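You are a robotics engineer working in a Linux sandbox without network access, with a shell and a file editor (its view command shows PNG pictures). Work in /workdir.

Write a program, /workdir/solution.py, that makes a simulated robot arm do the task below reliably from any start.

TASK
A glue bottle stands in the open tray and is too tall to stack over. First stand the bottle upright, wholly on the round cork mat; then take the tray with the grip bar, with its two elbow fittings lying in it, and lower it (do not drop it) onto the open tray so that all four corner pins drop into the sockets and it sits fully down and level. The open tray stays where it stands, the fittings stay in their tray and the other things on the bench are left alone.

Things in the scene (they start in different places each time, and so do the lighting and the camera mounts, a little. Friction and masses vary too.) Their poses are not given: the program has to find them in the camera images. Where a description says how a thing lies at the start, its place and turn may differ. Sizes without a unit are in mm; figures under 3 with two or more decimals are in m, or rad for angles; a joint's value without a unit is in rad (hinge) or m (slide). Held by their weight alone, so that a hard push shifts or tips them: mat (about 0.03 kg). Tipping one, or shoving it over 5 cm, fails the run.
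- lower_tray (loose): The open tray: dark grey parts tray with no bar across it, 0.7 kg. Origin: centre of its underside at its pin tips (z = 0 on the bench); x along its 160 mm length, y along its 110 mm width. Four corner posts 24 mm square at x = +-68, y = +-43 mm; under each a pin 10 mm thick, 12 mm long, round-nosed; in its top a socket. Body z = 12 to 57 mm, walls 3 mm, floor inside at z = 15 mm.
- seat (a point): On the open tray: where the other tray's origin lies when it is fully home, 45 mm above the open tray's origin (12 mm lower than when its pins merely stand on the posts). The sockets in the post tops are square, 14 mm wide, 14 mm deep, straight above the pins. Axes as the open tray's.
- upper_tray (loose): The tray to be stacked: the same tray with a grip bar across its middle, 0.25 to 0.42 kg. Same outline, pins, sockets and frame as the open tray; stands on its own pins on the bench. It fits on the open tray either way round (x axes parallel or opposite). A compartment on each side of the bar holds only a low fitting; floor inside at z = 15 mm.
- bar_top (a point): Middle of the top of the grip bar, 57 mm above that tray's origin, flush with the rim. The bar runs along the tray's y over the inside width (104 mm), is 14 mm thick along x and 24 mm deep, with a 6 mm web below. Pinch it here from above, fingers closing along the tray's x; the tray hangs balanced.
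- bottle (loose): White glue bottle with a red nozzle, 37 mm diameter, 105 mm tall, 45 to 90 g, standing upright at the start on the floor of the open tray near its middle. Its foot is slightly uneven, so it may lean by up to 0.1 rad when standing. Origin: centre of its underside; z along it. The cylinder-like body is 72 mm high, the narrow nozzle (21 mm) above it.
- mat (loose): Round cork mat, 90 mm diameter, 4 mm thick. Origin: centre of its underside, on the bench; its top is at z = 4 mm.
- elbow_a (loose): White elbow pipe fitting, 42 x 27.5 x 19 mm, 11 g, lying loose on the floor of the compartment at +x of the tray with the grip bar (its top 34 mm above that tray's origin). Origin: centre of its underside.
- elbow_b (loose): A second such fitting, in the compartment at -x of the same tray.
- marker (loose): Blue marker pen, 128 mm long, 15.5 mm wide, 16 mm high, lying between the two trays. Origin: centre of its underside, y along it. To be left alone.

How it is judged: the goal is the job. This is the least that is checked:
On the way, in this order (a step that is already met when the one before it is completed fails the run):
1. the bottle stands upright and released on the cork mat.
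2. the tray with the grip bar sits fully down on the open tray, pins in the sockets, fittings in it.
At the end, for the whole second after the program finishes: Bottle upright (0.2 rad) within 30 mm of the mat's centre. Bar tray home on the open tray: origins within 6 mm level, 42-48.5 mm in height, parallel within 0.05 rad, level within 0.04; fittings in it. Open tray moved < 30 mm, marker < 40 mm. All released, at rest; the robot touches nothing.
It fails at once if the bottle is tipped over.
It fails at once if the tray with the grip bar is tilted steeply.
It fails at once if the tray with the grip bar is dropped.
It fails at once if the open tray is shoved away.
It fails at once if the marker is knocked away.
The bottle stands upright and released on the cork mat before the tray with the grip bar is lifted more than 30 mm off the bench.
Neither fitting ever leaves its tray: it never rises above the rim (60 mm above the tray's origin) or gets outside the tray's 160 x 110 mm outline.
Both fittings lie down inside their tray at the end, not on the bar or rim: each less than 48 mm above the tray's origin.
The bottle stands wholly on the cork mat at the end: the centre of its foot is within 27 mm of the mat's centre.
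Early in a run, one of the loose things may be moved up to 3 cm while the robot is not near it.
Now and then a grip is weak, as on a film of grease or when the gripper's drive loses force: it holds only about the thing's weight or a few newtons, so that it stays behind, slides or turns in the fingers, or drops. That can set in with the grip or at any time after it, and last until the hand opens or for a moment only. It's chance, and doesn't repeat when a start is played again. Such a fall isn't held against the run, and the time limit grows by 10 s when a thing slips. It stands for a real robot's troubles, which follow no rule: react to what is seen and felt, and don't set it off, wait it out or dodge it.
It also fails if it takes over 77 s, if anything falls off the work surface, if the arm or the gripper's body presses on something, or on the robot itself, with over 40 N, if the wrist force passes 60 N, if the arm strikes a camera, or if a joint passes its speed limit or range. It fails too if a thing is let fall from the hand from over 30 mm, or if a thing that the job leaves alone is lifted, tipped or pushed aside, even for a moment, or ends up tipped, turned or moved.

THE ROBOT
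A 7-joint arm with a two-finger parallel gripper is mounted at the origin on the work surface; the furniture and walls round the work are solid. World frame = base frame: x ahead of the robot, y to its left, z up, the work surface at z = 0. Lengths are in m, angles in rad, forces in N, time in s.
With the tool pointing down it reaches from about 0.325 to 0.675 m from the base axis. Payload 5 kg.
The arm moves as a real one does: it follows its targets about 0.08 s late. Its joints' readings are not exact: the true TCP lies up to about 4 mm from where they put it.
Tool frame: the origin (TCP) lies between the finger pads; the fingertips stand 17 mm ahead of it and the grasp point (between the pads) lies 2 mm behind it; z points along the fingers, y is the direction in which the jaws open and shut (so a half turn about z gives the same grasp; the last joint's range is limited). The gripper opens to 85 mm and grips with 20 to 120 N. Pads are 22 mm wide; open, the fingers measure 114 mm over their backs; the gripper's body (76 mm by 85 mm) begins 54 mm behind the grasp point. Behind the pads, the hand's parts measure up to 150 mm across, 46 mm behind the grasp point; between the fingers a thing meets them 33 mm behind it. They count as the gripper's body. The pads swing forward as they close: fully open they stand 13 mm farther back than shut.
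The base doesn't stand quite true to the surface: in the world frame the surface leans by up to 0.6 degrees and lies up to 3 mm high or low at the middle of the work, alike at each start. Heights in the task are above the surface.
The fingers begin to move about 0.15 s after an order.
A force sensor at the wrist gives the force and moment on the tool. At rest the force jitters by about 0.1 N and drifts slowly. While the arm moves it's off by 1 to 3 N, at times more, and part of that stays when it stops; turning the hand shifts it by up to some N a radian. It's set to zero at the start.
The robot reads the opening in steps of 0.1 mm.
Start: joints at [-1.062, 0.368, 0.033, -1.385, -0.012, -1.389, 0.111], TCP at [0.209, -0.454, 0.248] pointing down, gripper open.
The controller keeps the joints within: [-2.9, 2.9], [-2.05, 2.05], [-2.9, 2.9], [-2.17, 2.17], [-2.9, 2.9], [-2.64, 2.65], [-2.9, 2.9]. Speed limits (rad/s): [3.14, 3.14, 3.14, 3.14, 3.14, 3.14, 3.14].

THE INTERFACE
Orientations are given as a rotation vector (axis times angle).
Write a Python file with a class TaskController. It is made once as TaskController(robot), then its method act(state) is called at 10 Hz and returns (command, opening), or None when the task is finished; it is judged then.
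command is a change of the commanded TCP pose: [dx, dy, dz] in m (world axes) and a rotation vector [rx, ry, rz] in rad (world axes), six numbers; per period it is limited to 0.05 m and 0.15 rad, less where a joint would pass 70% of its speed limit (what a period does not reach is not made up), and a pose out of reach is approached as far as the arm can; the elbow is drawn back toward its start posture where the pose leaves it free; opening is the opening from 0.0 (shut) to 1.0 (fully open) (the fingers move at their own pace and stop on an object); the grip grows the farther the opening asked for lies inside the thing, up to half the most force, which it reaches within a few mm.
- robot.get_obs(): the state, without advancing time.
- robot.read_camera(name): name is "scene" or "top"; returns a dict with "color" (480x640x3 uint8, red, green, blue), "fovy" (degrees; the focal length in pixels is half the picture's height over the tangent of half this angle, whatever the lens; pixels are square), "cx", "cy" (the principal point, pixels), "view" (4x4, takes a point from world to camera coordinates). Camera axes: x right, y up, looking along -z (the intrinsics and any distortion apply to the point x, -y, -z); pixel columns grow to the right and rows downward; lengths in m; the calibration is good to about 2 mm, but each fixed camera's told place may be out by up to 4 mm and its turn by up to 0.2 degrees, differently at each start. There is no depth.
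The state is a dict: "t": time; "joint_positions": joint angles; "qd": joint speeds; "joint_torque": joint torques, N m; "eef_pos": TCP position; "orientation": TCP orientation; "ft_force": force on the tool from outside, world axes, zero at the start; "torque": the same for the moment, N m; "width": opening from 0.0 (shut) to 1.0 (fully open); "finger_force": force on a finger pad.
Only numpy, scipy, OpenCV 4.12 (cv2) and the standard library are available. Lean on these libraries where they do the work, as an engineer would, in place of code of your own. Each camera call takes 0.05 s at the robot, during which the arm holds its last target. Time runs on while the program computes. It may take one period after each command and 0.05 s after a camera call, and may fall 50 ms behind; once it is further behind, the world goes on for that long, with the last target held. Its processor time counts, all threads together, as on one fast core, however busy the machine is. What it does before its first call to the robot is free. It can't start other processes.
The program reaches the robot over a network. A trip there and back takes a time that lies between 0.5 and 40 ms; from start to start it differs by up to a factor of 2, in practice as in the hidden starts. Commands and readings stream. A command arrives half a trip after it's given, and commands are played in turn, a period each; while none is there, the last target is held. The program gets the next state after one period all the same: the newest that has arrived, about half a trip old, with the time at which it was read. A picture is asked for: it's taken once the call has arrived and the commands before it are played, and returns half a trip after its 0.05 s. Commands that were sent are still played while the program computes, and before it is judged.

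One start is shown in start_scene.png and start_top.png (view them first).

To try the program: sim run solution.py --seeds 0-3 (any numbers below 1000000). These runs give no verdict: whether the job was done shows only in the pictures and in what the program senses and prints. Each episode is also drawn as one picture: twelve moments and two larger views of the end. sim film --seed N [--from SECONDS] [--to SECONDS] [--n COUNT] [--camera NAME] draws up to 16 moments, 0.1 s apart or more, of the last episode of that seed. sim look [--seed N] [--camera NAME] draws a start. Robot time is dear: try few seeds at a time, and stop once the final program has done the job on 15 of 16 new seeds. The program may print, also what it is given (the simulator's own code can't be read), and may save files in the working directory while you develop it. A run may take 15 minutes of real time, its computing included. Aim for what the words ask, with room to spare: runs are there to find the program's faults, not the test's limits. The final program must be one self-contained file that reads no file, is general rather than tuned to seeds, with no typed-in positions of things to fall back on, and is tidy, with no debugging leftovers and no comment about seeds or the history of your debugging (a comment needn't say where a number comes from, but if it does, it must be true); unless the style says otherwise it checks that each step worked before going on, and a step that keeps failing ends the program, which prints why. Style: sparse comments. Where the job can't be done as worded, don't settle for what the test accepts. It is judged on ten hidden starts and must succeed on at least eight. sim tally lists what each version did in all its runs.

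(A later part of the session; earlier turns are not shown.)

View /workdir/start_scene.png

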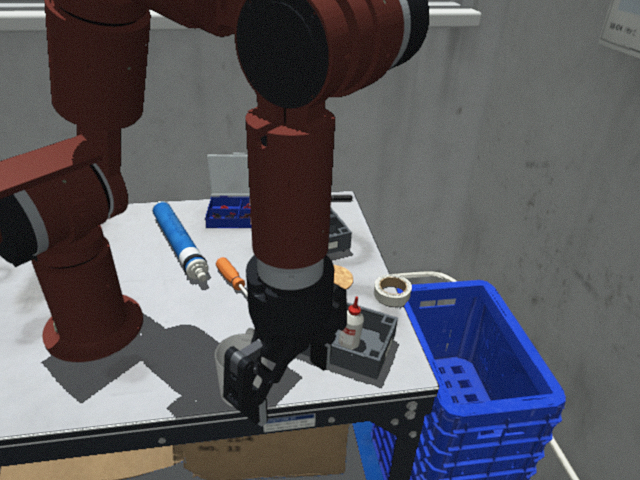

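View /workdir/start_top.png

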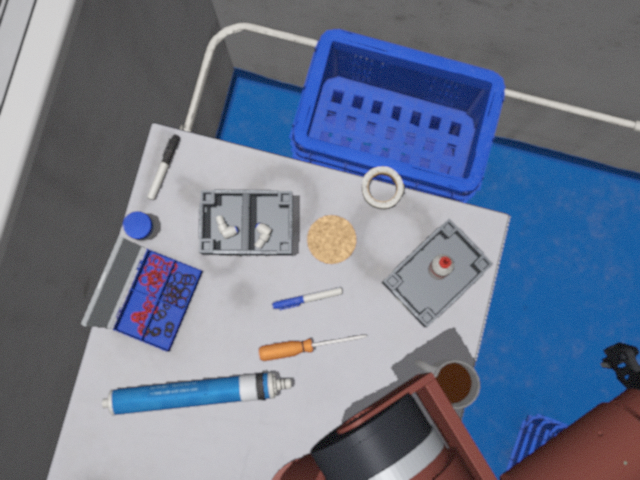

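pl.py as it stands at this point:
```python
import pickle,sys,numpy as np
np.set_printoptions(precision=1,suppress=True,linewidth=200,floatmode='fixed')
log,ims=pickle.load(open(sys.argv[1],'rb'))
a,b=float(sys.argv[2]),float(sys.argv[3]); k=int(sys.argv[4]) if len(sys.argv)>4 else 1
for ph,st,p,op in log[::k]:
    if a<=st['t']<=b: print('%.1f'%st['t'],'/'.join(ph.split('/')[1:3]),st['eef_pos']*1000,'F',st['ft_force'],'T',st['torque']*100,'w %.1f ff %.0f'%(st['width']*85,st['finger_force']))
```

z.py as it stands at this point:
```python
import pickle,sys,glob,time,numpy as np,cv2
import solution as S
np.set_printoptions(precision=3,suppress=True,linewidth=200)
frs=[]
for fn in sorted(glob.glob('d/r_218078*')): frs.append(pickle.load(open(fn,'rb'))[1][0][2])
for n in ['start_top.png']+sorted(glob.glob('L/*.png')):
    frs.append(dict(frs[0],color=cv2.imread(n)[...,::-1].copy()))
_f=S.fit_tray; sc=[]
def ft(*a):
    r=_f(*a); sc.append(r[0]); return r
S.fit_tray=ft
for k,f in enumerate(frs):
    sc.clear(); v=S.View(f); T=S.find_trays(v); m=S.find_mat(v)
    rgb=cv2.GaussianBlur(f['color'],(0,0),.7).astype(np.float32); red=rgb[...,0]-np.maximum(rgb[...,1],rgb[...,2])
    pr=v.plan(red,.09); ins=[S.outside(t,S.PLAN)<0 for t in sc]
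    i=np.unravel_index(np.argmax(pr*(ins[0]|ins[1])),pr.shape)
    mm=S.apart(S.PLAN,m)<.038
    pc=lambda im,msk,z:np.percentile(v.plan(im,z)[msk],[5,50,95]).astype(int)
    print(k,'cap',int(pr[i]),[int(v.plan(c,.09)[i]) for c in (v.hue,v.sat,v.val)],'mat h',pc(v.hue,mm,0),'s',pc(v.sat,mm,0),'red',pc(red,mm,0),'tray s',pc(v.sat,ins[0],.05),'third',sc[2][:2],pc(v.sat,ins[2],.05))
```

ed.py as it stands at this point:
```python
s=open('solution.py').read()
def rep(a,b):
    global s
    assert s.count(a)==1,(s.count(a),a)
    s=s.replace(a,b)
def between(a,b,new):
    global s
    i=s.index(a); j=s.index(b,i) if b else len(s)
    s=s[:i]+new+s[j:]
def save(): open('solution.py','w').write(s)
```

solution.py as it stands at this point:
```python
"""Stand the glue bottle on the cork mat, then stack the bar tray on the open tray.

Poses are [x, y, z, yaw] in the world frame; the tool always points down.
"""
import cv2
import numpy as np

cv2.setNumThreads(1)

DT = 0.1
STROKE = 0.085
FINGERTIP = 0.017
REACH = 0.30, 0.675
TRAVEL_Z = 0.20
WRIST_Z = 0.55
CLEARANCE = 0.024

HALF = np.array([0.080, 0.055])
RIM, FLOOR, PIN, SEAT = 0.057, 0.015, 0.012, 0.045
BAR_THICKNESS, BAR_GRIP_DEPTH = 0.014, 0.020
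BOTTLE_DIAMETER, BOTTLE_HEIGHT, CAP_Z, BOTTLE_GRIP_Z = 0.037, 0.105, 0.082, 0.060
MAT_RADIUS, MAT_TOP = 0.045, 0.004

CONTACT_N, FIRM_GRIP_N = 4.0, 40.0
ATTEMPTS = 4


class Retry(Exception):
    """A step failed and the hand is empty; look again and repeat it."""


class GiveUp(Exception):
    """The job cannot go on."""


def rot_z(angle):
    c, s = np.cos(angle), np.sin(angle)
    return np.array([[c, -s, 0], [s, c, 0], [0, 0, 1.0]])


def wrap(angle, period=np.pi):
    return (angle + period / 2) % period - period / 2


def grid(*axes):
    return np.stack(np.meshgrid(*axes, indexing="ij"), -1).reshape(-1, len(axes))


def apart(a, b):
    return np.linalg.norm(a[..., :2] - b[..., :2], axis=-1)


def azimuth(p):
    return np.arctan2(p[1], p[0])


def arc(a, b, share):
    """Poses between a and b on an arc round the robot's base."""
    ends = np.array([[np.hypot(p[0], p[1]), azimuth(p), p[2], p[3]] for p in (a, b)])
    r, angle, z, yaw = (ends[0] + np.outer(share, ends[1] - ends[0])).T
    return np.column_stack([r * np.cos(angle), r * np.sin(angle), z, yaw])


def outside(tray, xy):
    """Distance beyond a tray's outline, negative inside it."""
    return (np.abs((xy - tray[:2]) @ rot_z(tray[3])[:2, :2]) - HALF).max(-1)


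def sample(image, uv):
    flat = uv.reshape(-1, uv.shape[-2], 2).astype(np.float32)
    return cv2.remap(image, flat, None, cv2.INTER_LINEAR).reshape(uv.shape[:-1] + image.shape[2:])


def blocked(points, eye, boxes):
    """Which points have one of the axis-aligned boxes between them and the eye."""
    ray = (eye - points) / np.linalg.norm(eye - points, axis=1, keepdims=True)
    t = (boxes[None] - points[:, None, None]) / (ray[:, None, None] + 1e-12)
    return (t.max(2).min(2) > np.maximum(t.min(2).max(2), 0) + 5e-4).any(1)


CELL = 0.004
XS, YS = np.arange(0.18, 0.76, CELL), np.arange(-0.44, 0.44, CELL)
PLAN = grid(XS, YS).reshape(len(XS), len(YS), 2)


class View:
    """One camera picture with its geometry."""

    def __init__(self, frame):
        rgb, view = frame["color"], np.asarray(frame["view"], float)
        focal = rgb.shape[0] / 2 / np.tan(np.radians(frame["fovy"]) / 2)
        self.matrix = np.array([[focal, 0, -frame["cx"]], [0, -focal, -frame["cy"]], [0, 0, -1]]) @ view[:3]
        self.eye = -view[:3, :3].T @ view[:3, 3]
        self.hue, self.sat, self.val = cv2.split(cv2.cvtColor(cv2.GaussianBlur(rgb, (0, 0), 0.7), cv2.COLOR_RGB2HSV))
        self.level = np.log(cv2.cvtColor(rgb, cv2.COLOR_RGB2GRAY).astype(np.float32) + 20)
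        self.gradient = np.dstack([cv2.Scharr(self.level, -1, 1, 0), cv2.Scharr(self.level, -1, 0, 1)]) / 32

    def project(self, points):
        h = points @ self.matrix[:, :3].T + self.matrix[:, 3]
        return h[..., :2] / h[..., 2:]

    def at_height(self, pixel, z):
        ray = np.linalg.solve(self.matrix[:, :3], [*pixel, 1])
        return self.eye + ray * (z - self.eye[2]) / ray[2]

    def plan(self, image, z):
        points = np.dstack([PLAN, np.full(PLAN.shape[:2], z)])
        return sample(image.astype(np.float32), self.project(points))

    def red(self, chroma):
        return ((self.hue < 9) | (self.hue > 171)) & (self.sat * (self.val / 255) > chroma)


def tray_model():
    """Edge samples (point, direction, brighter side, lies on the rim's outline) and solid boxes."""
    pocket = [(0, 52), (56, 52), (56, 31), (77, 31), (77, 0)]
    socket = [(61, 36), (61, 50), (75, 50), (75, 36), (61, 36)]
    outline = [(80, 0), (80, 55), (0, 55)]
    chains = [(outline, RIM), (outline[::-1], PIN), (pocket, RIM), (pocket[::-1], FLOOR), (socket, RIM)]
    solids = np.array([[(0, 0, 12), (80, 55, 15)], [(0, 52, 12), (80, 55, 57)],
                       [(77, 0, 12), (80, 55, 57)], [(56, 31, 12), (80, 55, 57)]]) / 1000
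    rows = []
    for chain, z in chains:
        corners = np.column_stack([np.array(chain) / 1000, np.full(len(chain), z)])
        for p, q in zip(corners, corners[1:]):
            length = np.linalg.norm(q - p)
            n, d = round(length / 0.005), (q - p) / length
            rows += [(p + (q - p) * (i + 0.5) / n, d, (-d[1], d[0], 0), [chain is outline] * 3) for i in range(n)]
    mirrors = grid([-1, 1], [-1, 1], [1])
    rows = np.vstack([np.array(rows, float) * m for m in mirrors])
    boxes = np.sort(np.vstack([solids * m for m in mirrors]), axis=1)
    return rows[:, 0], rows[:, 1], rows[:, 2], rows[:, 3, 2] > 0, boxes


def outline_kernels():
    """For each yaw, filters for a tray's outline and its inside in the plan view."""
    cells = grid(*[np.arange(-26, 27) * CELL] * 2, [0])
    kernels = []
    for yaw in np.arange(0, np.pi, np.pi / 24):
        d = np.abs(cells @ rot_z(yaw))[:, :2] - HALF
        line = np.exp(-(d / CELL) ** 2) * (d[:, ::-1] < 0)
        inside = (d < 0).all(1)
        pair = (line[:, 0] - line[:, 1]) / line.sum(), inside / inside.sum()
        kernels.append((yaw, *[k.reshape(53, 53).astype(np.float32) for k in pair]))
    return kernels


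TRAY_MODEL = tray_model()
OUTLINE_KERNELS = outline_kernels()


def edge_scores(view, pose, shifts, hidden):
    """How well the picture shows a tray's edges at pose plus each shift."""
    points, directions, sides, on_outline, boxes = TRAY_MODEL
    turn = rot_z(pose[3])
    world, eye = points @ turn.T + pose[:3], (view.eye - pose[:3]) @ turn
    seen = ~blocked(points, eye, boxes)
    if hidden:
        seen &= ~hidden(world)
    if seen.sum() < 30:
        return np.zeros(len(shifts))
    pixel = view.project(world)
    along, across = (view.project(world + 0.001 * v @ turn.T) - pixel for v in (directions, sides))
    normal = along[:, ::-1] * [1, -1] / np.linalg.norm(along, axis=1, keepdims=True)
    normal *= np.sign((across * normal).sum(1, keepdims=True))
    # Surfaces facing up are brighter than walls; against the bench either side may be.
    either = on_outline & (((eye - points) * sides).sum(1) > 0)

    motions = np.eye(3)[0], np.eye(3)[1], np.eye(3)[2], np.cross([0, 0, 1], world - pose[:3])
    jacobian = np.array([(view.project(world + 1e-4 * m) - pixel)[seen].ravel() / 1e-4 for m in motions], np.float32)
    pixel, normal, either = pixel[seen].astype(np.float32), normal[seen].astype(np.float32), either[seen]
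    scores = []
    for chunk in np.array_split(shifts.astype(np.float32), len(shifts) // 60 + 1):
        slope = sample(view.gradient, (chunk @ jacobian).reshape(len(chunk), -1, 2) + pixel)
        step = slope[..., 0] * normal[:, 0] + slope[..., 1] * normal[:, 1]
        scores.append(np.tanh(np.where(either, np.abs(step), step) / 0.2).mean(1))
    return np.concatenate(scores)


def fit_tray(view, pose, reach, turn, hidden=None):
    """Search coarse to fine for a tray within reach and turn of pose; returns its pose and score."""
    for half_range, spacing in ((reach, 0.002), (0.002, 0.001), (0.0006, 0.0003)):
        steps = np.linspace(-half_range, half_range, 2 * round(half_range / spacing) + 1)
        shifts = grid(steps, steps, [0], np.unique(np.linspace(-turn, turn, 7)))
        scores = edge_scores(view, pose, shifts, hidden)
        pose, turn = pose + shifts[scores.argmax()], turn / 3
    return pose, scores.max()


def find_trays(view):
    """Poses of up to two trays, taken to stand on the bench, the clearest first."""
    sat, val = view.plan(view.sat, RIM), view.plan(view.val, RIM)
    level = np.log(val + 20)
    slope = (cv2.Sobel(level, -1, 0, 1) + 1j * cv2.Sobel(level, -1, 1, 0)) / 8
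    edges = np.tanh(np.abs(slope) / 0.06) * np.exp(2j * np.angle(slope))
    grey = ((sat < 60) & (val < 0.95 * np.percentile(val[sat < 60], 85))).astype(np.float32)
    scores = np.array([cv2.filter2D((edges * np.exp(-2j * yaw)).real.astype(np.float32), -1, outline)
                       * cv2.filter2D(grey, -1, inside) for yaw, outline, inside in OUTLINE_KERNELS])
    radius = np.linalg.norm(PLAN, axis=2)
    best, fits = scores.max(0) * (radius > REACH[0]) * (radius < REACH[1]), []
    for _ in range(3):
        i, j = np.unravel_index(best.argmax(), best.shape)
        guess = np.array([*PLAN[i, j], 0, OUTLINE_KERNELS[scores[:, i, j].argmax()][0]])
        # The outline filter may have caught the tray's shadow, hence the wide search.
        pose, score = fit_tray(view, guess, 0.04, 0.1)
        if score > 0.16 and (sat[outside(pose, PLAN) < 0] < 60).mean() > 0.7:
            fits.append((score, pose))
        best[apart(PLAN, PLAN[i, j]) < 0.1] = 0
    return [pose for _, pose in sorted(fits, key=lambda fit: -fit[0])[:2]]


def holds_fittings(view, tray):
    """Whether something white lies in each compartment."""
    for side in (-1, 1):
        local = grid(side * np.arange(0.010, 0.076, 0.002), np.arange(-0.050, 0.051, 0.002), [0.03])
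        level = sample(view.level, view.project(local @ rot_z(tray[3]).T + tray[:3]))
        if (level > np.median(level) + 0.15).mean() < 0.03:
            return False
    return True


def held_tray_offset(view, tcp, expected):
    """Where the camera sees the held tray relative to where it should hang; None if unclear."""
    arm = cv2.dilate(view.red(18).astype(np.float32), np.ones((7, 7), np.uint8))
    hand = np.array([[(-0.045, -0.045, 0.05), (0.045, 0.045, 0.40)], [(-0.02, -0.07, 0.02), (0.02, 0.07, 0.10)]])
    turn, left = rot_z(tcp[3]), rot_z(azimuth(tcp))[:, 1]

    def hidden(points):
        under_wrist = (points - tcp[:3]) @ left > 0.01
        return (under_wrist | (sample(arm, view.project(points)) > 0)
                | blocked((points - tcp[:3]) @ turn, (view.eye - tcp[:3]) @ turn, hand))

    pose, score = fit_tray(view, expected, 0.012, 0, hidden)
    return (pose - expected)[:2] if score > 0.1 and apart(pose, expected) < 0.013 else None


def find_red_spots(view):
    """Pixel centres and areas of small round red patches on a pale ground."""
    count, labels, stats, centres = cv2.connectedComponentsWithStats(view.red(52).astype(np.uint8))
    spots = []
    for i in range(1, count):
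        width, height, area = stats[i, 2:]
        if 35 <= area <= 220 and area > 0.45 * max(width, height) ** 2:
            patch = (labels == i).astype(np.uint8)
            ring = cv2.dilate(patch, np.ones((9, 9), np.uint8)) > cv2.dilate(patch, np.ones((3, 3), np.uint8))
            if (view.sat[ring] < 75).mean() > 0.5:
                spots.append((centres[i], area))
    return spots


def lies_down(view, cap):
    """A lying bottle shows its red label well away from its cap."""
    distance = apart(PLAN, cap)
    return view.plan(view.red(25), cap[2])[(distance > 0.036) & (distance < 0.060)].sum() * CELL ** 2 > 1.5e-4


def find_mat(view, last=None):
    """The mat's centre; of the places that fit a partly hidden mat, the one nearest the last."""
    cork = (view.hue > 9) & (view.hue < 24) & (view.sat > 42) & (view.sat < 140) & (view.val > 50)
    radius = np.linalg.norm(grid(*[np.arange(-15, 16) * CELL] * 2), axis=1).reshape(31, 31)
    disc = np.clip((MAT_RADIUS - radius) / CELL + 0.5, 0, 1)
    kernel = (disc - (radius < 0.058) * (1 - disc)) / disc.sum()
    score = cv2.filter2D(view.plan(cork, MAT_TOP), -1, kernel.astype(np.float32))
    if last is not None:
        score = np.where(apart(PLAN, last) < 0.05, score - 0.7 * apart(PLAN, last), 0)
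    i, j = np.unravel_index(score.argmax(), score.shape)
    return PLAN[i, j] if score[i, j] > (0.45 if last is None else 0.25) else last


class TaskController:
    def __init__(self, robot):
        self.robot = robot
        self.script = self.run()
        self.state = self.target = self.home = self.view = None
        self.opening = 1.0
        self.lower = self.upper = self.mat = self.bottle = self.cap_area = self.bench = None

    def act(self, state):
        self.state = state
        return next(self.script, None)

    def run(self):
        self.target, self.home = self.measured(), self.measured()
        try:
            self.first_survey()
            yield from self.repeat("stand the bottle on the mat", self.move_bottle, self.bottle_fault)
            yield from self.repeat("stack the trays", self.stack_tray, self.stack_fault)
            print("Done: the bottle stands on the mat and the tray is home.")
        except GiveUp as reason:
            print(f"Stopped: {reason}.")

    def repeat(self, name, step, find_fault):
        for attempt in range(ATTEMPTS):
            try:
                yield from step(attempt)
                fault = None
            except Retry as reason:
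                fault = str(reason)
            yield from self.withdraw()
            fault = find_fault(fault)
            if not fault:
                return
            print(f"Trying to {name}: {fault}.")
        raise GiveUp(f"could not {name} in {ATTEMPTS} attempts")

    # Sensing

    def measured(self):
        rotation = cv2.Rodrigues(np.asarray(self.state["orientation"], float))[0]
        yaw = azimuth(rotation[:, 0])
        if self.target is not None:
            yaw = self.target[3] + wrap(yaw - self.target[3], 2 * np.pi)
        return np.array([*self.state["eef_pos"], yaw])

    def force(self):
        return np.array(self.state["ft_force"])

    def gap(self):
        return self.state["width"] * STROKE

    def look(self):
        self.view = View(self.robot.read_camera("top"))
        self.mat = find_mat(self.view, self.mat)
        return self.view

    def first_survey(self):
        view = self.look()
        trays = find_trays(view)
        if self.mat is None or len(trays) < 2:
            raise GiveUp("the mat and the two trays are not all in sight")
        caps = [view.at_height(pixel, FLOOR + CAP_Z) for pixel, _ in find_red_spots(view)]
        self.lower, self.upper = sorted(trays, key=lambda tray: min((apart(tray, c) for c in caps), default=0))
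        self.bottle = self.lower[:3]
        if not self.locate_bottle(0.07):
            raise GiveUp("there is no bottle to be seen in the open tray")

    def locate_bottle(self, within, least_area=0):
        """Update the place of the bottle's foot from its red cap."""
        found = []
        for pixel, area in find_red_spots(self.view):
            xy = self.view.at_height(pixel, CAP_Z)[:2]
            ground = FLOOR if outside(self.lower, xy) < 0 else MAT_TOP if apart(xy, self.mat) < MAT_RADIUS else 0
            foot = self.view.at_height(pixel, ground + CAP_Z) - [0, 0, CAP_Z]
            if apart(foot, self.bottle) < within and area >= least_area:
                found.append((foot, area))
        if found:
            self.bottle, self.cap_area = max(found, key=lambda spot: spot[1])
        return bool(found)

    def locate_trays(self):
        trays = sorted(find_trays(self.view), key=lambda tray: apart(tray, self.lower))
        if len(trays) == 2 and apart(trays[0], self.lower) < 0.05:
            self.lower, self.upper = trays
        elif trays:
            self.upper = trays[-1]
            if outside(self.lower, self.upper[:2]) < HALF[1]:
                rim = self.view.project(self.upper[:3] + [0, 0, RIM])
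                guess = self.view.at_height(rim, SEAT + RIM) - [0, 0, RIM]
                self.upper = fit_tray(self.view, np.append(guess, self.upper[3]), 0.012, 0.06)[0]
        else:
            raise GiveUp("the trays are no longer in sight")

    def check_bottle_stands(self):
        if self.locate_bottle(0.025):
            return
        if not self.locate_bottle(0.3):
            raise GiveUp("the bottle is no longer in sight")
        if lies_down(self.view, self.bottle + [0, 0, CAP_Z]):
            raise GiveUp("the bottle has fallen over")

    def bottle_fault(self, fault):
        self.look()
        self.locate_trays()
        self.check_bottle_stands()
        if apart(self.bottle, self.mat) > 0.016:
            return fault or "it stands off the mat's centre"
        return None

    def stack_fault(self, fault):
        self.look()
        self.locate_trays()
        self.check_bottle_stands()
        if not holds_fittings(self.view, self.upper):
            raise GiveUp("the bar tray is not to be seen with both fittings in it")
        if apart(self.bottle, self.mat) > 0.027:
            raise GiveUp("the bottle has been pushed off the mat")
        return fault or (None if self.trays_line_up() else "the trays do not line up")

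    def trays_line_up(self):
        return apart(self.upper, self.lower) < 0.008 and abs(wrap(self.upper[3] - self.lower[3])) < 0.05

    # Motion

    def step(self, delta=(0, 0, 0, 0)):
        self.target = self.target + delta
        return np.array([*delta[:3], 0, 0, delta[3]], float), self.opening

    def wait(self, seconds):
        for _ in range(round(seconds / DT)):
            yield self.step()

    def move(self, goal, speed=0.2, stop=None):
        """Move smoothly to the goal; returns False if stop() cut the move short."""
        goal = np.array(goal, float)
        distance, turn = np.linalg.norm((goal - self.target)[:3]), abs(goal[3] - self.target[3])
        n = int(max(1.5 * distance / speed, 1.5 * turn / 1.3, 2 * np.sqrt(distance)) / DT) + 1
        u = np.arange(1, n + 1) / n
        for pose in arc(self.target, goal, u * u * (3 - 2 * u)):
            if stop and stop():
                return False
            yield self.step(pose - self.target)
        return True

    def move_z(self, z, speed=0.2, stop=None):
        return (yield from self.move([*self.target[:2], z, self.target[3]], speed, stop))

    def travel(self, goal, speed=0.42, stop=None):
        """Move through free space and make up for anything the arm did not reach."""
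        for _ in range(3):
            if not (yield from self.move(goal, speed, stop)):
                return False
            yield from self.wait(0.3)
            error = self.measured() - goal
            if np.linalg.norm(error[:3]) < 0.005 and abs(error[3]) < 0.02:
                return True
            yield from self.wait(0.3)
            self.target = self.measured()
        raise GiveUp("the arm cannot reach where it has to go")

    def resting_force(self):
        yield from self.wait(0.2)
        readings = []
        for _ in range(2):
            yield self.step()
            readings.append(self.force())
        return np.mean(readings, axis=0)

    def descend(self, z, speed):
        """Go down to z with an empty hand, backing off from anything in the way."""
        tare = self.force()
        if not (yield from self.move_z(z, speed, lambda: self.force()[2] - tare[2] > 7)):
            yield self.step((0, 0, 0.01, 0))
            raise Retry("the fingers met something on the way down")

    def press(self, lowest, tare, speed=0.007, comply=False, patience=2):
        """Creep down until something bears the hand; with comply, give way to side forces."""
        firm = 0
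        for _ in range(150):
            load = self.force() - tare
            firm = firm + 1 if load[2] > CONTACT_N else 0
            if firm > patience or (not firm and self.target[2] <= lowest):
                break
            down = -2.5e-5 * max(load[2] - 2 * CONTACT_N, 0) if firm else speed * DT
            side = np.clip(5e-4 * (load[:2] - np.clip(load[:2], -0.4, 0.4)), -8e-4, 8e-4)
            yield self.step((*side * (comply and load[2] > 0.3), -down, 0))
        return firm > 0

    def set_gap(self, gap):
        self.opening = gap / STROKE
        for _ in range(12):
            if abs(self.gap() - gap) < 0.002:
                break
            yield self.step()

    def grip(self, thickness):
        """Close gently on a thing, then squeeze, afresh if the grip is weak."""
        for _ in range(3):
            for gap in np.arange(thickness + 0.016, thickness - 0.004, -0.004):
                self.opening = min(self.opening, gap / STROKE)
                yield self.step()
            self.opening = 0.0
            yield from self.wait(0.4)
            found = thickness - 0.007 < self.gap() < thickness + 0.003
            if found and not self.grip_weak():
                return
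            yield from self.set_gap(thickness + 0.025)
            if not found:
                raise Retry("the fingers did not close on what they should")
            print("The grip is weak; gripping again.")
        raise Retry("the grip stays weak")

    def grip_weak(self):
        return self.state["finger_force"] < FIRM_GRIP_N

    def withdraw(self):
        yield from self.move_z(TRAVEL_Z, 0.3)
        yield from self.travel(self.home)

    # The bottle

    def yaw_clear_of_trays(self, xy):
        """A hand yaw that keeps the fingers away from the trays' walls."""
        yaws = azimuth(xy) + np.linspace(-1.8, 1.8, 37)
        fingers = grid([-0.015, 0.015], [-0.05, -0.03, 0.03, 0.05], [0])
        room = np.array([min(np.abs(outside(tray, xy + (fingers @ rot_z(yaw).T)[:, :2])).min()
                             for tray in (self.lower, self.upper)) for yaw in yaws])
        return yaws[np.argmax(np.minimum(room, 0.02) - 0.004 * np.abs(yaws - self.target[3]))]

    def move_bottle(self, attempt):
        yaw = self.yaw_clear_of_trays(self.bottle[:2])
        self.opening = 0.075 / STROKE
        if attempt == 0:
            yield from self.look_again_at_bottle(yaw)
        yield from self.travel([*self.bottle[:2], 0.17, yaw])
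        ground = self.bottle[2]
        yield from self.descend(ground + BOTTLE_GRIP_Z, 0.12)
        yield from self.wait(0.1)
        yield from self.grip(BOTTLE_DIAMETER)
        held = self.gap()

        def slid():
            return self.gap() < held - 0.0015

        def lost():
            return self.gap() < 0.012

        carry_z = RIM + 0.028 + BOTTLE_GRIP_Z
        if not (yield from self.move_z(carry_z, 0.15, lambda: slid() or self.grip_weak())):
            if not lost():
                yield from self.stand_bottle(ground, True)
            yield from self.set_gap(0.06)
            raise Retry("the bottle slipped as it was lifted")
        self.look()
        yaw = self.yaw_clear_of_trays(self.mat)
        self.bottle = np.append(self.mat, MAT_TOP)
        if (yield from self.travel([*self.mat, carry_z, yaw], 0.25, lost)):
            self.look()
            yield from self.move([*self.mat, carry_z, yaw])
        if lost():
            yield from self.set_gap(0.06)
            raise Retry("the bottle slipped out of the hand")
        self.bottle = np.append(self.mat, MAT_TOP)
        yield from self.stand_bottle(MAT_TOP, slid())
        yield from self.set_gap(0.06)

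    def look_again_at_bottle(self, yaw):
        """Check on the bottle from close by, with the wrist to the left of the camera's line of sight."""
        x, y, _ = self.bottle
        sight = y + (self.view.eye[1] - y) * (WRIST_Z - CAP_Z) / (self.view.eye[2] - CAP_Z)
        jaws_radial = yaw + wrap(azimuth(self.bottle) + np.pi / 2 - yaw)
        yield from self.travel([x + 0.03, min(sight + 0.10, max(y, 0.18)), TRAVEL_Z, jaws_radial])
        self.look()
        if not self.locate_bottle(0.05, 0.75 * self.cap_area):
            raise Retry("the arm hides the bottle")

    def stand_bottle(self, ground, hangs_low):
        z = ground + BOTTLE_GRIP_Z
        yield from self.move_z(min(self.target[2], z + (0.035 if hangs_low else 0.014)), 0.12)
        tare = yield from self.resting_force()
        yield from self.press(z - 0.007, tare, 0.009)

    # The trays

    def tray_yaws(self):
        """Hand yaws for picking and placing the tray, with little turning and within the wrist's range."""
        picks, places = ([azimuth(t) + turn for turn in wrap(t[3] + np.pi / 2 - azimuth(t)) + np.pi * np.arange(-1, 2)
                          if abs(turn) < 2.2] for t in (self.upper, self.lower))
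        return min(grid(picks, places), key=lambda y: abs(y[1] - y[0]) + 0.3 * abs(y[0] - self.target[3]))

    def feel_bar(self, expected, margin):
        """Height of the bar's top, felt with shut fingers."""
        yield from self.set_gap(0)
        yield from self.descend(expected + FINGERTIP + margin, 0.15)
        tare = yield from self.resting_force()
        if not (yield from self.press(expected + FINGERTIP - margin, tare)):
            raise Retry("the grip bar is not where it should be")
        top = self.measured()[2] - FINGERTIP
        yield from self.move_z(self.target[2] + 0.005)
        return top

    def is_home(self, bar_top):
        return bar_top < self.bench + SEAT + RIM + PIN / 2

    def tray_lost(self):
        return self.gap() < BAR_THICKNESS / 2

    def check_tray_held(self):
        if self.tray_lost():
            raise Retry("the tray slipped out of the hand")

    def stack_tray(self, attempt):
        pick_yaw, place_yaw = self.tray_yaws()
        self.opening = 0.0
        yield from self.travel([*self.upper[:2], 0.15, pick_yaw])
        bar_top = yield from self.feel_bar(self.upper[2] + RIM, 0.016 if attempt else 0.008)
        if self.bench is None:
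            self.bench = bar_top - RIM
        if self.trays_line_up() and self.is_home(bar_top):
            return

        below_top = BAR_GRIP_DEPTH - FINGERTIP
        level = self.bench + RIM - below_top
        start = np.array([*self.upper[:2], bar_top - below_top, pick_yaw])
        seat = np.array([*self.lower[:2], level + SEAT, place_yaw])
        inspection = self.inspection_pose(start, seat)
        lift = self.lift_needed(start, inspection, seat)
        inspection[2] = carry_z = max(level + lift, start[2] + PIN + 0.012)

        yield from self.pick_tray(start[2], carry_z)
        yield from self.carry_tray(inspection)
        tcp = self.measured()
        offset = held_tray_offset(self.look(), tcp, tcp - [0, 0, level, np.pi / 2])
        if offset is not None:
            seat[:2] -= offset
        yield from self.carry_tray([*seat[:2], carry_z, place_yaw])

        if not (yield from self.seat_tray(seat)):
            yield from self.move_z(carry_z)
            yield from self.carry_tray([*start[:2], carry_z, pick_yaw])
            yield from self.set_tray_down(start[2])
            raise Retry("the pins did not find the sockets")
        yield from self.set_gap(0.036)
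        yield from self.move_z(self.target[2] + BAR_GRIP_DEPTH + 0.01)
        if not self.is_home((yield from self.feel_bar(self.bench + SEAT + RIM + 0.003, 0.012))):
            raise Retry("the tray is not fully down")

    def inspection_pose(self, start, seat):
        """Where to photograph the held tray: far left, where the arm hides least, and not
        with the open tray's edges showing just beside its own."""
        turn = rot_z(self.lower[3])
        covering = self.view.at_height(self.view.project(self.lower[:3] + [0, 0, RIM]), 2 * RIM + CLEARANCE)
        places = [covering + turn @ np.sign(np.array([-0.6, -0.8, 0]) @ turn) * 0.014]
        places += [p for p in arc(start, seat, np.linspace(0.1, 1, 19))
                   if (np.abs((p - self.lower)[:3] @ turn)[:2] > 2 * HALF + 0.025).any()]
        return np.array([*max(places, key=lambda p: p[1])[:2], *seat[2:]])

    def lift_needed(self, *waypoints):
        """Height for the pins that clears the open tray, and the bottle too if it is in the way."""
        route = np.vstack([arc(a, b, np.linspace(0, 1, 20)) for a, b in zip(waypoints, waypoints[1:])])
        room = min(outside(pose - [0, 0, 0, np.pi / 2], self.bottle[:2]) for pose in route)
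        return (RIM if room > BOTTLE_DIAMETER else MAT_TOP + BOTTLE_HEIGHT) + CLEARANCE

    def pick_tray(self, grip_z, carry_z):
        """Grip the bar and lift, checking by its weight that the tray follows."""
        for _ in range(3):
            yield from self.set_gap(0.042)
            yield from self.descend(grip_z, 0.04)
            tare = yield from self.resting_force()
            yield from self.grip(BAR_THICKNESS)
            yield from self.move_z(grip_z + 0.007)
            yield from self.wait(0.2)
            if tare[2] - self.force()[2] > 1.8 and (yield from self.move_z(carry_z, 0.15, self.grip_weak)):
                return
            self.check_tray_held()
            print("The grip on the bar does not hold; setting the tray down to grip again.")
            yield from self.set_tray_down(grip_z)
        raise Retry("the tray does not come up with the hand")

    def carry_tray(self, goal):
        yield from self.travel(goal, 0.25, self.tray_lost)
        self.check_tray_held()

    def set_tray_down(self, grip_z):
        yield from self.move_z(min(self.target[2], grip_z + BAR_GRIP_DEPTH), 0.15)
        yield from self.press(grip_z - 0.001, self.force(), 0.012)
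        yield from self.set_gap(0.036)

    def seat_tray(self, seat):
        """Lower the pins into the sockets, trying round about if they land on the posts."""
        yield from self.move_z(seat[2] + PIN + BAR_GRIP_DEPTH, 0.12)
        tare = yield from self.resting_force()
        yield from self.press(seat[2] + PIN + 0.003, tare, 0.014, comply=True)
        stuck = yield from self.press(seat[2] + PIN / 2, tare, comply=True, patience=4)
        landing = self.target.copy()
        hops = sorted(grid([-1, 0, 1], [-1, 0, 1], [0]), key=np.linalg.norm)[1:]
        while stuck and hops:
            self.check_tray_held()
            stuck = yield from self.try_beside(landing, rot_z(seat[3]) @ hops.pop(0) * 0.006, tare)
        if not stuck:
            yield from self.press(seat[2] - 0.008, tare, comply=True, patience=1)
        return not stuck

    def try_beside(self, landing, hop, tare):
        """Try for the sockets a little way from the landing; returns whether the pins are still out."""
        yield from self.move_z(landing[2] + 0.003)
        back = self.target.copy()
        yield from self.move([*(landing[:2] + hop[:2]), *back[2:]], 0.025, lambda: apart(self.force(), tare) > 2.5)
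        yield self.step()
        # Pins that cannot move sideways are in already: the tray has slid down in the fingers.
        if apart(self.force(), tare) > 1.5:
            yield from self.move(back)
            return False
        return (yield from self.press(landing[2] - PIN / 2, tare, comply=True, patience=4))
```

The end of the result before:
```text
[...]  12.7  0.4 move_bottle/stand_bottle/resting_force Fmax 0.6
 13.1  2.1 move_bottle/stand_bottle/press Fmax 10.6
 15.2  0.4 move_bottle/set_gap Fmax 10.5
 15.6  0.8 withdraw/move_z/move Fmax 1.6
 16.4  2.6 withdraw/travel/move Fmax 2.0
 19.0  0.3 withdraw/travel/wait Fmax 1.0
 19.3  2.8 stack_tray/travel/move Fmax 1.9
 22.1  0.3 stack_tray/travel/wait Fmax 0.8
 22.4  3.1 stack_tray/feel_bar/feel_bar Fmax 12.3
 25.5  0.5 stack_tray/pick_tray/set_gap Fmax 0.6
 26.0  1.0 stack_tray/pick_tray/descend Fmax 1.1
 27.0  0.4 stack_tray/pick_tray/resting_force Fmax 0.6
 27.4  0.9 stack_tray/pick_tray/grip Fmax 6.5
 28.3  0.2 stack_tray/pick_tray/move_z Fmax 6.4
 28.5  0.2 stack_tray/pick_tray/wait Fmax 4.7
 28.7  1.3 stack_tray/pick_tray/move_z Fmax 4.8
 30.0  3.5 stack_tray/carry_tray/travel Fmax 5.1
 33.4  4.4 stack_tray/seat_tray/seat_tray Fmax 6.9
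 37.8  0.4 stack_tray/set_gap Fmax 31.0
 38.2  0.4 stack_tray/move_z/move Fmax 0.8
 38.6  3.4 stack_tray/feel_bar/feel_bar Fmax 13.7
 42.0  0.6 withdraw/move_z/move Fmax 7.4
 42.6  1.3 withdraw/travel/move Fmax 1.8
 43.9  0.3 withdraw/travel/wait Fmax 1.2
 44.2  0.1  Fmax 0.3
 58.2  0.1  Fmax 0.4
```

```bash
cd /workdir; python3 pl.py d/r_2189113.pkl 36.2 38.2; echo; python3 pl.py d/r_2189114.pkl 39 43;  cat > z.py <<'E'
import pickle,sys,numpy as np,cv2
import solution as S
out=[]
for fn in ['d/r_2189114.pkl','d/r_2189113.pkl']:
  log,ims=pickle.load(open(fn,'rb'))
  for tag,c,f,st in ims[1:4]:
        im=cv2.resize(f['color'][100:300,120:400,::-1],None,fx=2,fy=2,interpolation=cv2.INTER_CUBIC)
        cv2.putText(im,'%.1f'%st['t'],(5,20),0,.7,(0,255,255),2); out.append(im)
cv2.imwrite('z.png',np.vstack([np.hstack(out[i:i+3]) for i in range(0,6,3)]))
E
python3 z.py
```

View /workdir/z.png

```text
36.2 seat_tray/seat_tray [ 429.5 -217.5  109.2] F [-0.4 -0.2 -3.8] T [-0.9  2.5 -0.5] w 12.3 ff 59
36.3 seat_tray/seat_tray [ 429.5 -217.5  108.5] F [-0.4 -0.2 -3.5] T [-2.2  3.8  0.1] w 12.3 ff 59
36.4 seat_tray/seat_tray [ 429.4 -217.5  107.8] F [-0.5 -0.2 -3.8] T [-0.6  3.6  0.6] w 12.3 ff 58
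36.5 seat_tray/seat_tray [ 429.4 -217.5  107.1] F [-0.3 -0.2 -3.7] T [-1.3  4.2 -0.1] w 12.3 ff 59
36.6 seat_tray/seat_tray [ 429.4 -217.5  106.4] F [-0.2 -0.2 -3.6] T [-1.7  3.9 -0.9] w 12.3 ff 59
36.7 seat_tray/seat_tray [ 429.4 -217.5  105.7] F [-0.2 -0.3 -3.7] T [-0.7  3.9  1.4] w 12.3 ff 58
36.8 seat_tray/seat_tray [ 429.4 -217.5  105.0] F [-0.1 -0.4 -3.5] T [-1.5  3.5 -0.2] w 12.3 ff 59
36.9 seat_tray/seat_tray [ 429.4 -217.5  104.3] F [-0.5 -0.5 -3.7] T [-1.3  4.4  0.2] w 12.3 ff 59
37.0 seat_tray/seat_tray [ 429.4 -217.5  103.6] F [-0.4 -0.0 -3.5] T [-0.8  3.9 -0.2] w 12.3 ff 59
37.1 seat_tray/seat_tray [ 429.4 -217.5  102.9] F [-0.4 -0.0 -3.6] T [-0.7  3.7  0.0] w 12.3 ff 59
37.2 seat_tray/seat_tray [ 429.4 -217.5  102.2] F [-0.4 -0.1 -3.8] T [-1.0  3.2  0.5] w 12.3 ff 58
37.3 seat_tray/seat_tray [ 429.4 -217.5  101.5] F [-0.3 -0.1 -3.6] T [-0.6  3.7 -0.1] w 12.3 ff 59
37.4 seat_tray/seat_tray [ 429.4 -217.5  100.8] F [-0.3 -0.1 -3.6] T [-1.2  4.6  0.3] w 12.3 ff 59
37.5 seat_tray/seat_tray [ 429.4 -217.5  100.1] F [-0.5 -0.1 -3.5] T [-2.0  4.2  0.4] w 12.3 ff 59
37.6 seat_tray/seat_tray [ 429.4 -217.5   99.5] F [-1.0  0.7 -1.6] T [ 2.6  6.6 -0.4] w 12.3 ff 59
37.7 seat_tray/seat_tray [ 429.5 -217.5   99.0] F [-2.2  2.2  6.2] T [20.1 27.2 -0.6] w 12.3 ff 60
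37.8 set_gap [ 429.4 -217.5   98.7] F [-2.8  3.5 19.4] T [47.6 34.3  0.6] w 12.3 ff 61
37.9 set_gap [ 429.3 -217.5   98.5] F [-2.5  4.1 30.6] T [64.8 30.9  0.8] w 12.3 ff 63
38.0 set_gap [ 429.3 -217.3   98.2] F [ 0.1 -0.2  1.1] T [ 0.0 -2.1 -0.2] w 17.1 ff 0
38.1 set_gap [ 428.5 -216.7   97.4] F [-0.5 -0.1  0.6] T [0.1 1.6 1.1] w 31.9 ff 0

39.0 pick_tray/move_z [ 433.4 -217.2   53.9] F [-0.8  0.7  0.5] T [ 1.4 23.4 -4.0] w 12.8 ff 47
39.1 pick_tray/move_z [ 433.6 -217.3   54.1] F [-0.1 -0.1 -1.3] T [-13.9   8.4  -3.3] w 13.5 ff 20
39.2 pick_tray/wait [ 432.9 -216.9   55.6] F [ 0.1  0.0 -2.3] T [-6.6 -1.2  1.8] w 13.5 ff 19
39.4 pick_tray/wait [ 433.1 -217.0   58.9] F [ 0.1  0.6 -1.2] T [ 1.8  2.5 -1.6] w 13.5 ff 17
39.5 pick_tray/set_tray_down [ 433.4 -217.1   59.9] F [-0.0  0.4 -1.4] T [-0.3  3.1 -0.1] w 13.5 ff 16
39.5 pick_tray/set_tray_down [ 433.4 -217.1   60.3] F [ 0.1  0.4 -1.4] T [ 0.5  0.8 -1.1] w 13.5 ff 16
39.6 pick_tray/set_tray_down [ 433.4 -217.1   60.5] F [ 0.1  0.2 -1.7] T [-0.1 -1.0 -0.4] w 13.3 ff 19
39.8 pick_tray/set_tray_down [ 433.4 -217.1   60.5] F [-0.2  0.4 -1.7] T [0.8 3.8 0.0] w 13.3 ff 19
39.9 pick_tray/set_tray_down [ 434.4 -217.5   60.5] F [-0.7  0.5 -0.7] T [ 0.7 14.2 -2.7] w 13.3 ff 19
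40.0 pick_tray/set_tray_down [ 435.2 -217.9   59.8] F [0.1 0.3 2.5] T [-0.9  4.9 -2.3] w 13.3 ff 20
40.0 pick_tray/set_tray_down [ 434.9 -217.7   57.9] F [ 0.4 -0.1  2.6] T [-6.3 -4.2 -0.1] w 13.3 ff 22
40.1 pick_tray/set_tray_down [ 434.2 -217.4   56.2] F [0.8 0.1 2.5] T [-8.9 -6.6 -2.2] w 13.3 ff 23
40.2 pick_tray/set_tray_down [ 433.9 -217.3   55.4] F [0.6 0.4 2.9] T [-5.1 -2.2 -1.9] w 13.3 ff 24
40.4 pick_tray/set_tray_down [ 433.7 -217.2   54.2] F [0.8 0.2 2.9] T [-8.3 -6.3 -2.3] w 13.3 ff 24
40.5 pick_tray/set_tray_down [ 433.6 -217.1   53.9] F [0.9 0.2 2.4] T [-9.7 -7.4 -2.0] w 13.5 ff 20
40.5 pick_tray/set_tray_down [ 433.5 -217.1   53.6] F [0.4 0.5 2.8] T [-4.4  1.3 -2.4] w 13.5 ff 20
40.6 pick_tray/set_tray_down [ 433.5 -217.1   52.7] F [0.6 0.4 2.5] T [-6.5 -2.8 -2.1] w 13.5 ff 20
40.8 pick_tray/set_tray_down [ 433.4 -217.1   52.5] F [0.7 0.4 2.5] T [-6.9 -6.4 -3.1] w 13.5 ff 20
40.9 pick_tray/set_tray_down [ 433.3 -217.1   52.4] F [0.1 0.3 0.3] T [-0.0  1.5 -1.1] w 18.1 ff 0
41.0 pick_tray/set_tray_down [ 433.2 -217.0   52.4] F [0.2 0.2 0.3] T [ 0.1 -0.0 -0.4] w 32.8 ff 0
41.0 pick_tray/set_gap [ 433.2 -217.0   52.4] F [0.3 0.2 0.2] T [ 0.2 -0.5  0.2] w 35.9 ff 0
41.1 pick_tray/set_gap [ 433.1 -217.0   52.4] F [0.1 0.2 0.3] T [-0.0 -0.3  0.1] w 36.1 ff 0
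41.2 pick_tray/descend [ 433.1 -217.0   52.4] F [0.2 0.2 0.3] T [ 0.1 -0.1  0.5] w 40.6 ff 0
41.4 pick_tray/resting_force [ 433.1 -217.0   52.4] F [0.2 0.2 0.3] T [ 0.5  0.1 -0.2] w 42.0 ff 0
41.5 pick_tray/resting_force [ 432.9 -216.9   52.4] F [0.3 0.0 0.2] T [ 0.7 -0.6 -0.6] w 42.0 ff 0
41.5 pick_tray/resting_force [ 432.4 -216.7   52.4] F [0.1 0.1 0.4] T [-0.2  0.3 -0.7] w 42.0 ff 0
41.6 pick_tray/resting_force [ 432.6 -216.8   52.6] F [0.1 0.1 0.4] T [ 1.2 -1.1 -0.0] w 42.0 ff 0
41.8 pick_tray/grip [ 432.9 -216.9   52.8] F [0.2 0.1 0.3] T [ 0.6 -0.5  0.5] w 42.0 ff 0
41.9 pick_tray/grip [ 433.0 -216.9   52.9] F [0.2 0.0 0.2] T [0.6 0.2 0.5] w 42.0 ff 0
42.0 pick_tray/grip [ 433.0 -217.0   53.0] F [0.2 0.2 0.1] T [-0.4 -0.4 -0.6] w 37.3 ff 0
42.0 pick_tray/grip [ 433.1 -217.0   53.2] F [-0.0  0.2  0.2] T [ 1.3  0.2 -0.2] w 26.5 ff 0
42.1 pick_tray/grip [ 433.3 -217.1   53.5] F [0.1 0.2 0.3] T [ 0.3 -0.2 -0.7] w 22.5 ff 0
42.2 pick_tray/grip [ 433.3 -217.1   53.7] F [0.1 0.2 0.2] T [-0.0 -0.4 -1.1] w 18.5 ff 0
42.4 pick_tray/grip [ 433.4 -217.1   53.8] F [0.2 0.2 0.2] T [-0.5  0.4 -0.2] w 14.5 ff 0
42.5 pick_tray/grip [ 433.4 -217.1   54.0] F [-0.2  0.8  2.2] T [ 0.7 12.3 -2.0] w 12.5 ff 58
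42.5 pick_tray/grip [ 433.4 -217.1   54.0] F [-0.1  0.9  1.3] T [ 4.0  8.8 -1.5] w 12.5 ff 58
42.6 pick_tray/move_z [ 433.4 -217.1   54.0] F [0.0 1.0 1.2] T [ 6.5  5.2 -3.1] w 12.5 ff 58
42.8 pick_tray/move_z [ 433.3 -217.0   54.6] F [ 0.2 -0.1 -3.0] T [-0.7 -1.5  0.0] w 12.3 ff 58
42.9 pick_tray/wait [ 433.0 -216.9   57.7] F [ 0.3  0.3 -2.7] T [-0.1  1.7  0.4] w 12.3 ff 58
43.0 pick_tray/wait [ 433.6 -217.1   60.7] F [ 0.3  0.2 -2.2] T [ 1.0  0.9 -0.6] w 12.3 ff 59
```

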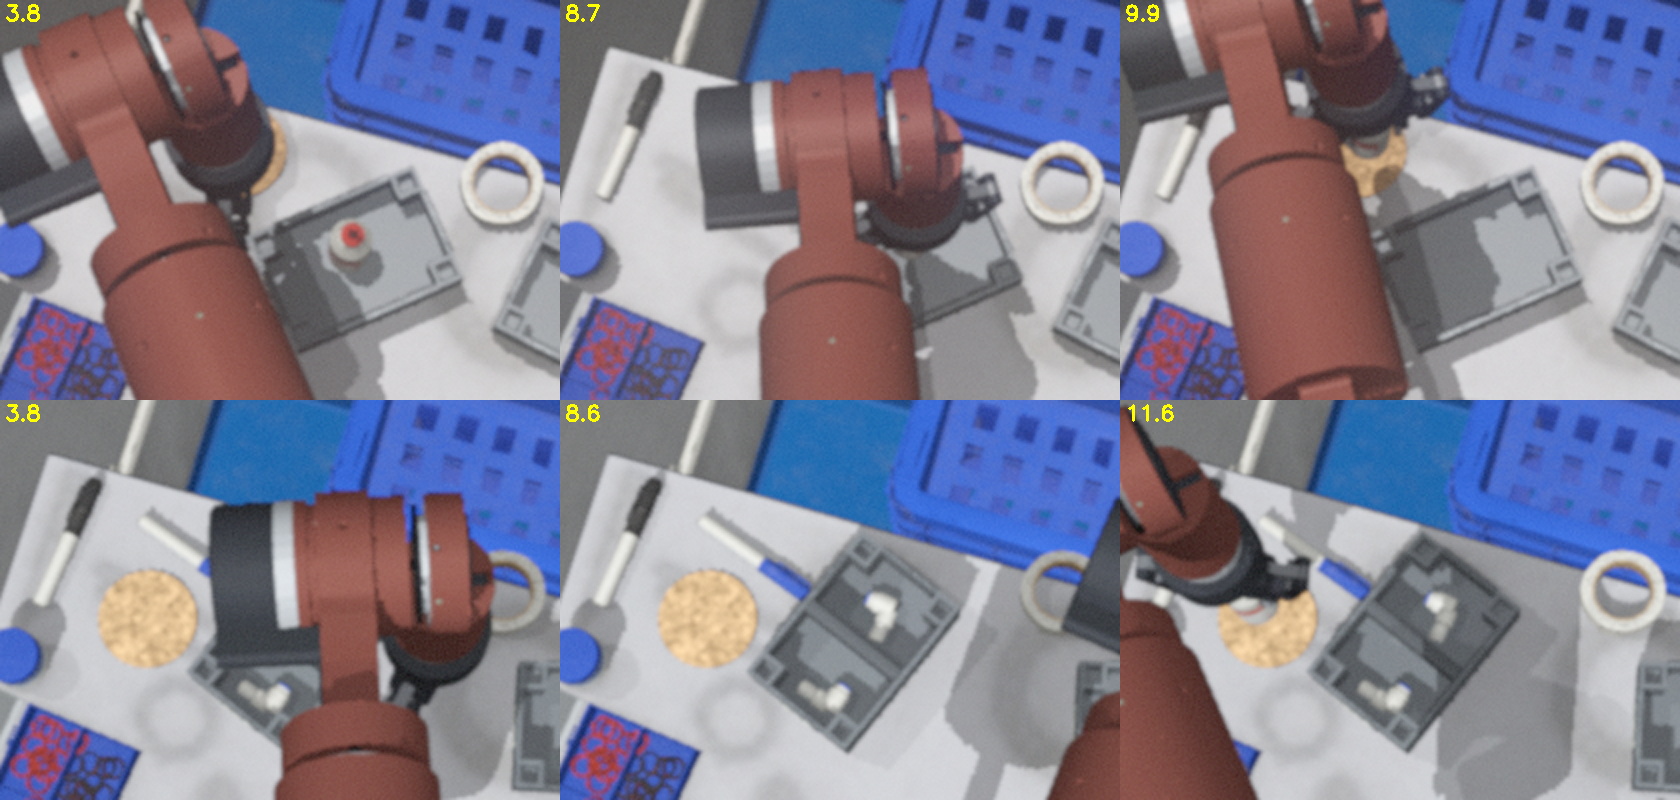

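```bash
cd /workdir; python3 - <<'E'
from ed import *
between("    disc = np.clip((MAT_RADIUS","class TaskController",'''    inside = np.clip(2 * (MAT_RADIUS - radius) / CELL, -1, 1)
    # Weighting the rim lets a visible arc fix the centre.
    kernel = inside * (0.15 * (radius < 0.058) + np.exp(-((radius - MAT_RADIUS) / 0.007) ** 2))
    score = cv2.filter2D(view.plan(cork, MAT_TOP), -1, (kernel / kernel[kernel > 0].sum()).astype(np.float32))
    if last is not None:
        score = np.where(apart(PLAN, last) < 0.045, score - 0.7 * apart(PLAN, last), 0)
    i, j = np.unravel_index(score.argmax(), score.shape)
    return PLAN[i, j] if score[i, j] > (0.45 if last is None else 0.15) else last


''')
between("    def move_bottle(","    def look_again",'''    def bottle_lost(self):
        return self.gap() < 0.012

    def move_bottle(self, attempt):
        yaw = self.yaw_clear_of_trays(self.bottle[:2])
        self.opening = 0.075 / STROKE
        if attempt == 0:
            yield from self.look_again_at_bottle(yaw)
        yield from self.travel([*self.bottle[:2], 0.17, yaw])
        yield from self.descend(self.bottle[2] + BOTTLE_GRIP_Z, 0.12)
        yield from self.wait(0.1)
        yield from self.grip(BOTTLE_DIAMETER)
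        held = self.gap()

        def slid():
            return self.gap() < held - 0.0015

        carry_z = RIM + CLEARANCE + BOTTLE_GRIP_Z
        if not (yield from self.move_z(carry_z, 0.15, lambda: slid() or self.grip_weak())):
            yield from self.stand_bottle(slid)
            raise Retry("the grip on the bottle gave way as it was lifted")
        self.look()
        yaw = self.yaw_clear_of_trays(self.mat)
        if not (yield from self.travel([*self.mat, carry_z, yaw], 0.25, slid)) and not self.bottle_lost():
            # Held by its neck, the bottle hangs lower.
            carry_z += 0.02
            yield from self.move_z(carry_z)
            yield from self.travel([*self.mat, carry_z, yaw], 0.25, self.bottle_lost)
        self.look()
        yield from self.move([*self.mat, carry_z, yaw], stop=self.bottle_lost)
        self.bottle = np.append(self.mat, MAT_TOP)
        yield from self.stand_bottle(slid)

''')
between("    def stand_bottle(","    # The trays",'''    def stand_bottle(self, slid):
        """Set the bottle down by feel and let go of it."""
        z = self.bottle[2] + BOTTLE_GRIP_Z
        yield from self.move_z(min(self.target[2], z + 0.014), 0.12, slid)
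        yield from self.move_z(min(self.target[2], z + 0.042), 0.12, self.bottle_lost)
        tare = yield from self.resting_force()
        lost = self.bottle_lost()
        if not lost:
            yield from self.press(z - 0.007, tare, 0.009)
        yield from self.set_gap(0.06)
        if lost:
            raise Retry("the bottle slipped out of the hand")

''')
rep("self.locate_bottle(0.3)","self.locate_bottle(0.6)")
rep("apart(self.bottle, self.mat) > 0.016","apart(self.bottle, self.mat) > 0.018")
rep("yield from self.move_z(seat[2] + PIN + BAR_GRIP_DEPTH, 0.12)\n","yield from self.move_z(seat[2] + PIN + BAR_GRIP_DEPTH, 0.12, self.tray_lost)\n        self.check_tray_held()\n")
rep("grip_z + BAR_GRIP_DEPTH), 0.15)\n","grip_z + BAR_GRIP_DEPTH), 0.15, self.tray_lost)\n        self.check_tray_held()\n")
rep('''            self.check_tray_held()
            print("The grip on the bar''','''            print("The grip on the bar''')
rep("self.press(seat[2] - 0.008, tare, comply=True, patience=1)","self.press(seat[2] - 0.008, tare, 0.005, comply=True, patience=1)")
save()
E
sed -i "s|s.name='d/r_%d.pkl'%(time.time()\*10%1e7)|s.name='d/r_%d.pkl'%(time.time()*1e4%1e10)|" wrap.txt
cat > z.py <<'E'
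import pickle,sys,glob,numpy as np,cv2
import solution as S
for fn in sorted(glob.glob('d/r_*.pkl')):
  log,ims=pickle.load(open(fn,'rb')); m=None; o=[]
  for tag,c,f,st in ims:
      if c=='top':
        m=S.find_mat(S.View(f),m); o.append('%.0f:%d,%d'%(st['t'],*np.round(m*1000)))
  print(' '.join(o))
f=ims[0][2]
print([tuple(int(x) for x in np.round(S.find_mat(S.View(dict(f,color=cv2.imread(n)[...,::-1].copy())))*1000)) for n in sorted(glob.glob('L/*.png'))])
E
python3 z.py
```

```text
0:524,208 5:524,192 8:524,192 9:524,192 10:524,192 12:524,192 15:524,192 17:524,192 21:524,192 24:524,192 28:524,192 32:524,192 33:524,192 37:524,192 38:524,192 43:524,192 44:524,192 48:524,192
0:568,56 3:588,48 10:588,48 17:588,48 18:588,52 26:588,48 37:588,48 53:588,48
0:568,80 3:568,80 7:592,72 9:592,72 17:592,72 32:592,72 46:592,72
0:500,208 3:500,208 7:500,208 8:516,216 16:516,216 29:516,216 43:516,216 56:516,216 70:516,216
0:500,200 4:528,192 9:528,192 12:528,192 19:528,192 31:528,192 44:528,192
0:576,92 4:584,108 9:584,108 10:584,112 17:584,108 24:584,108 24:584,108 32:584,108 45:584,108 58:584,108
[(576, 92), (564, 20), (552, 116), (552, 108), (576, 88), (508, 152), (496, 200), (488, 172), (584, 4), (552, 112), (524, 176), (572, 148), (556, 28), (584, 148), (512, 156), (564, 148), (568, 60), (520, 132), (524, 20), (576, 184)]
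```

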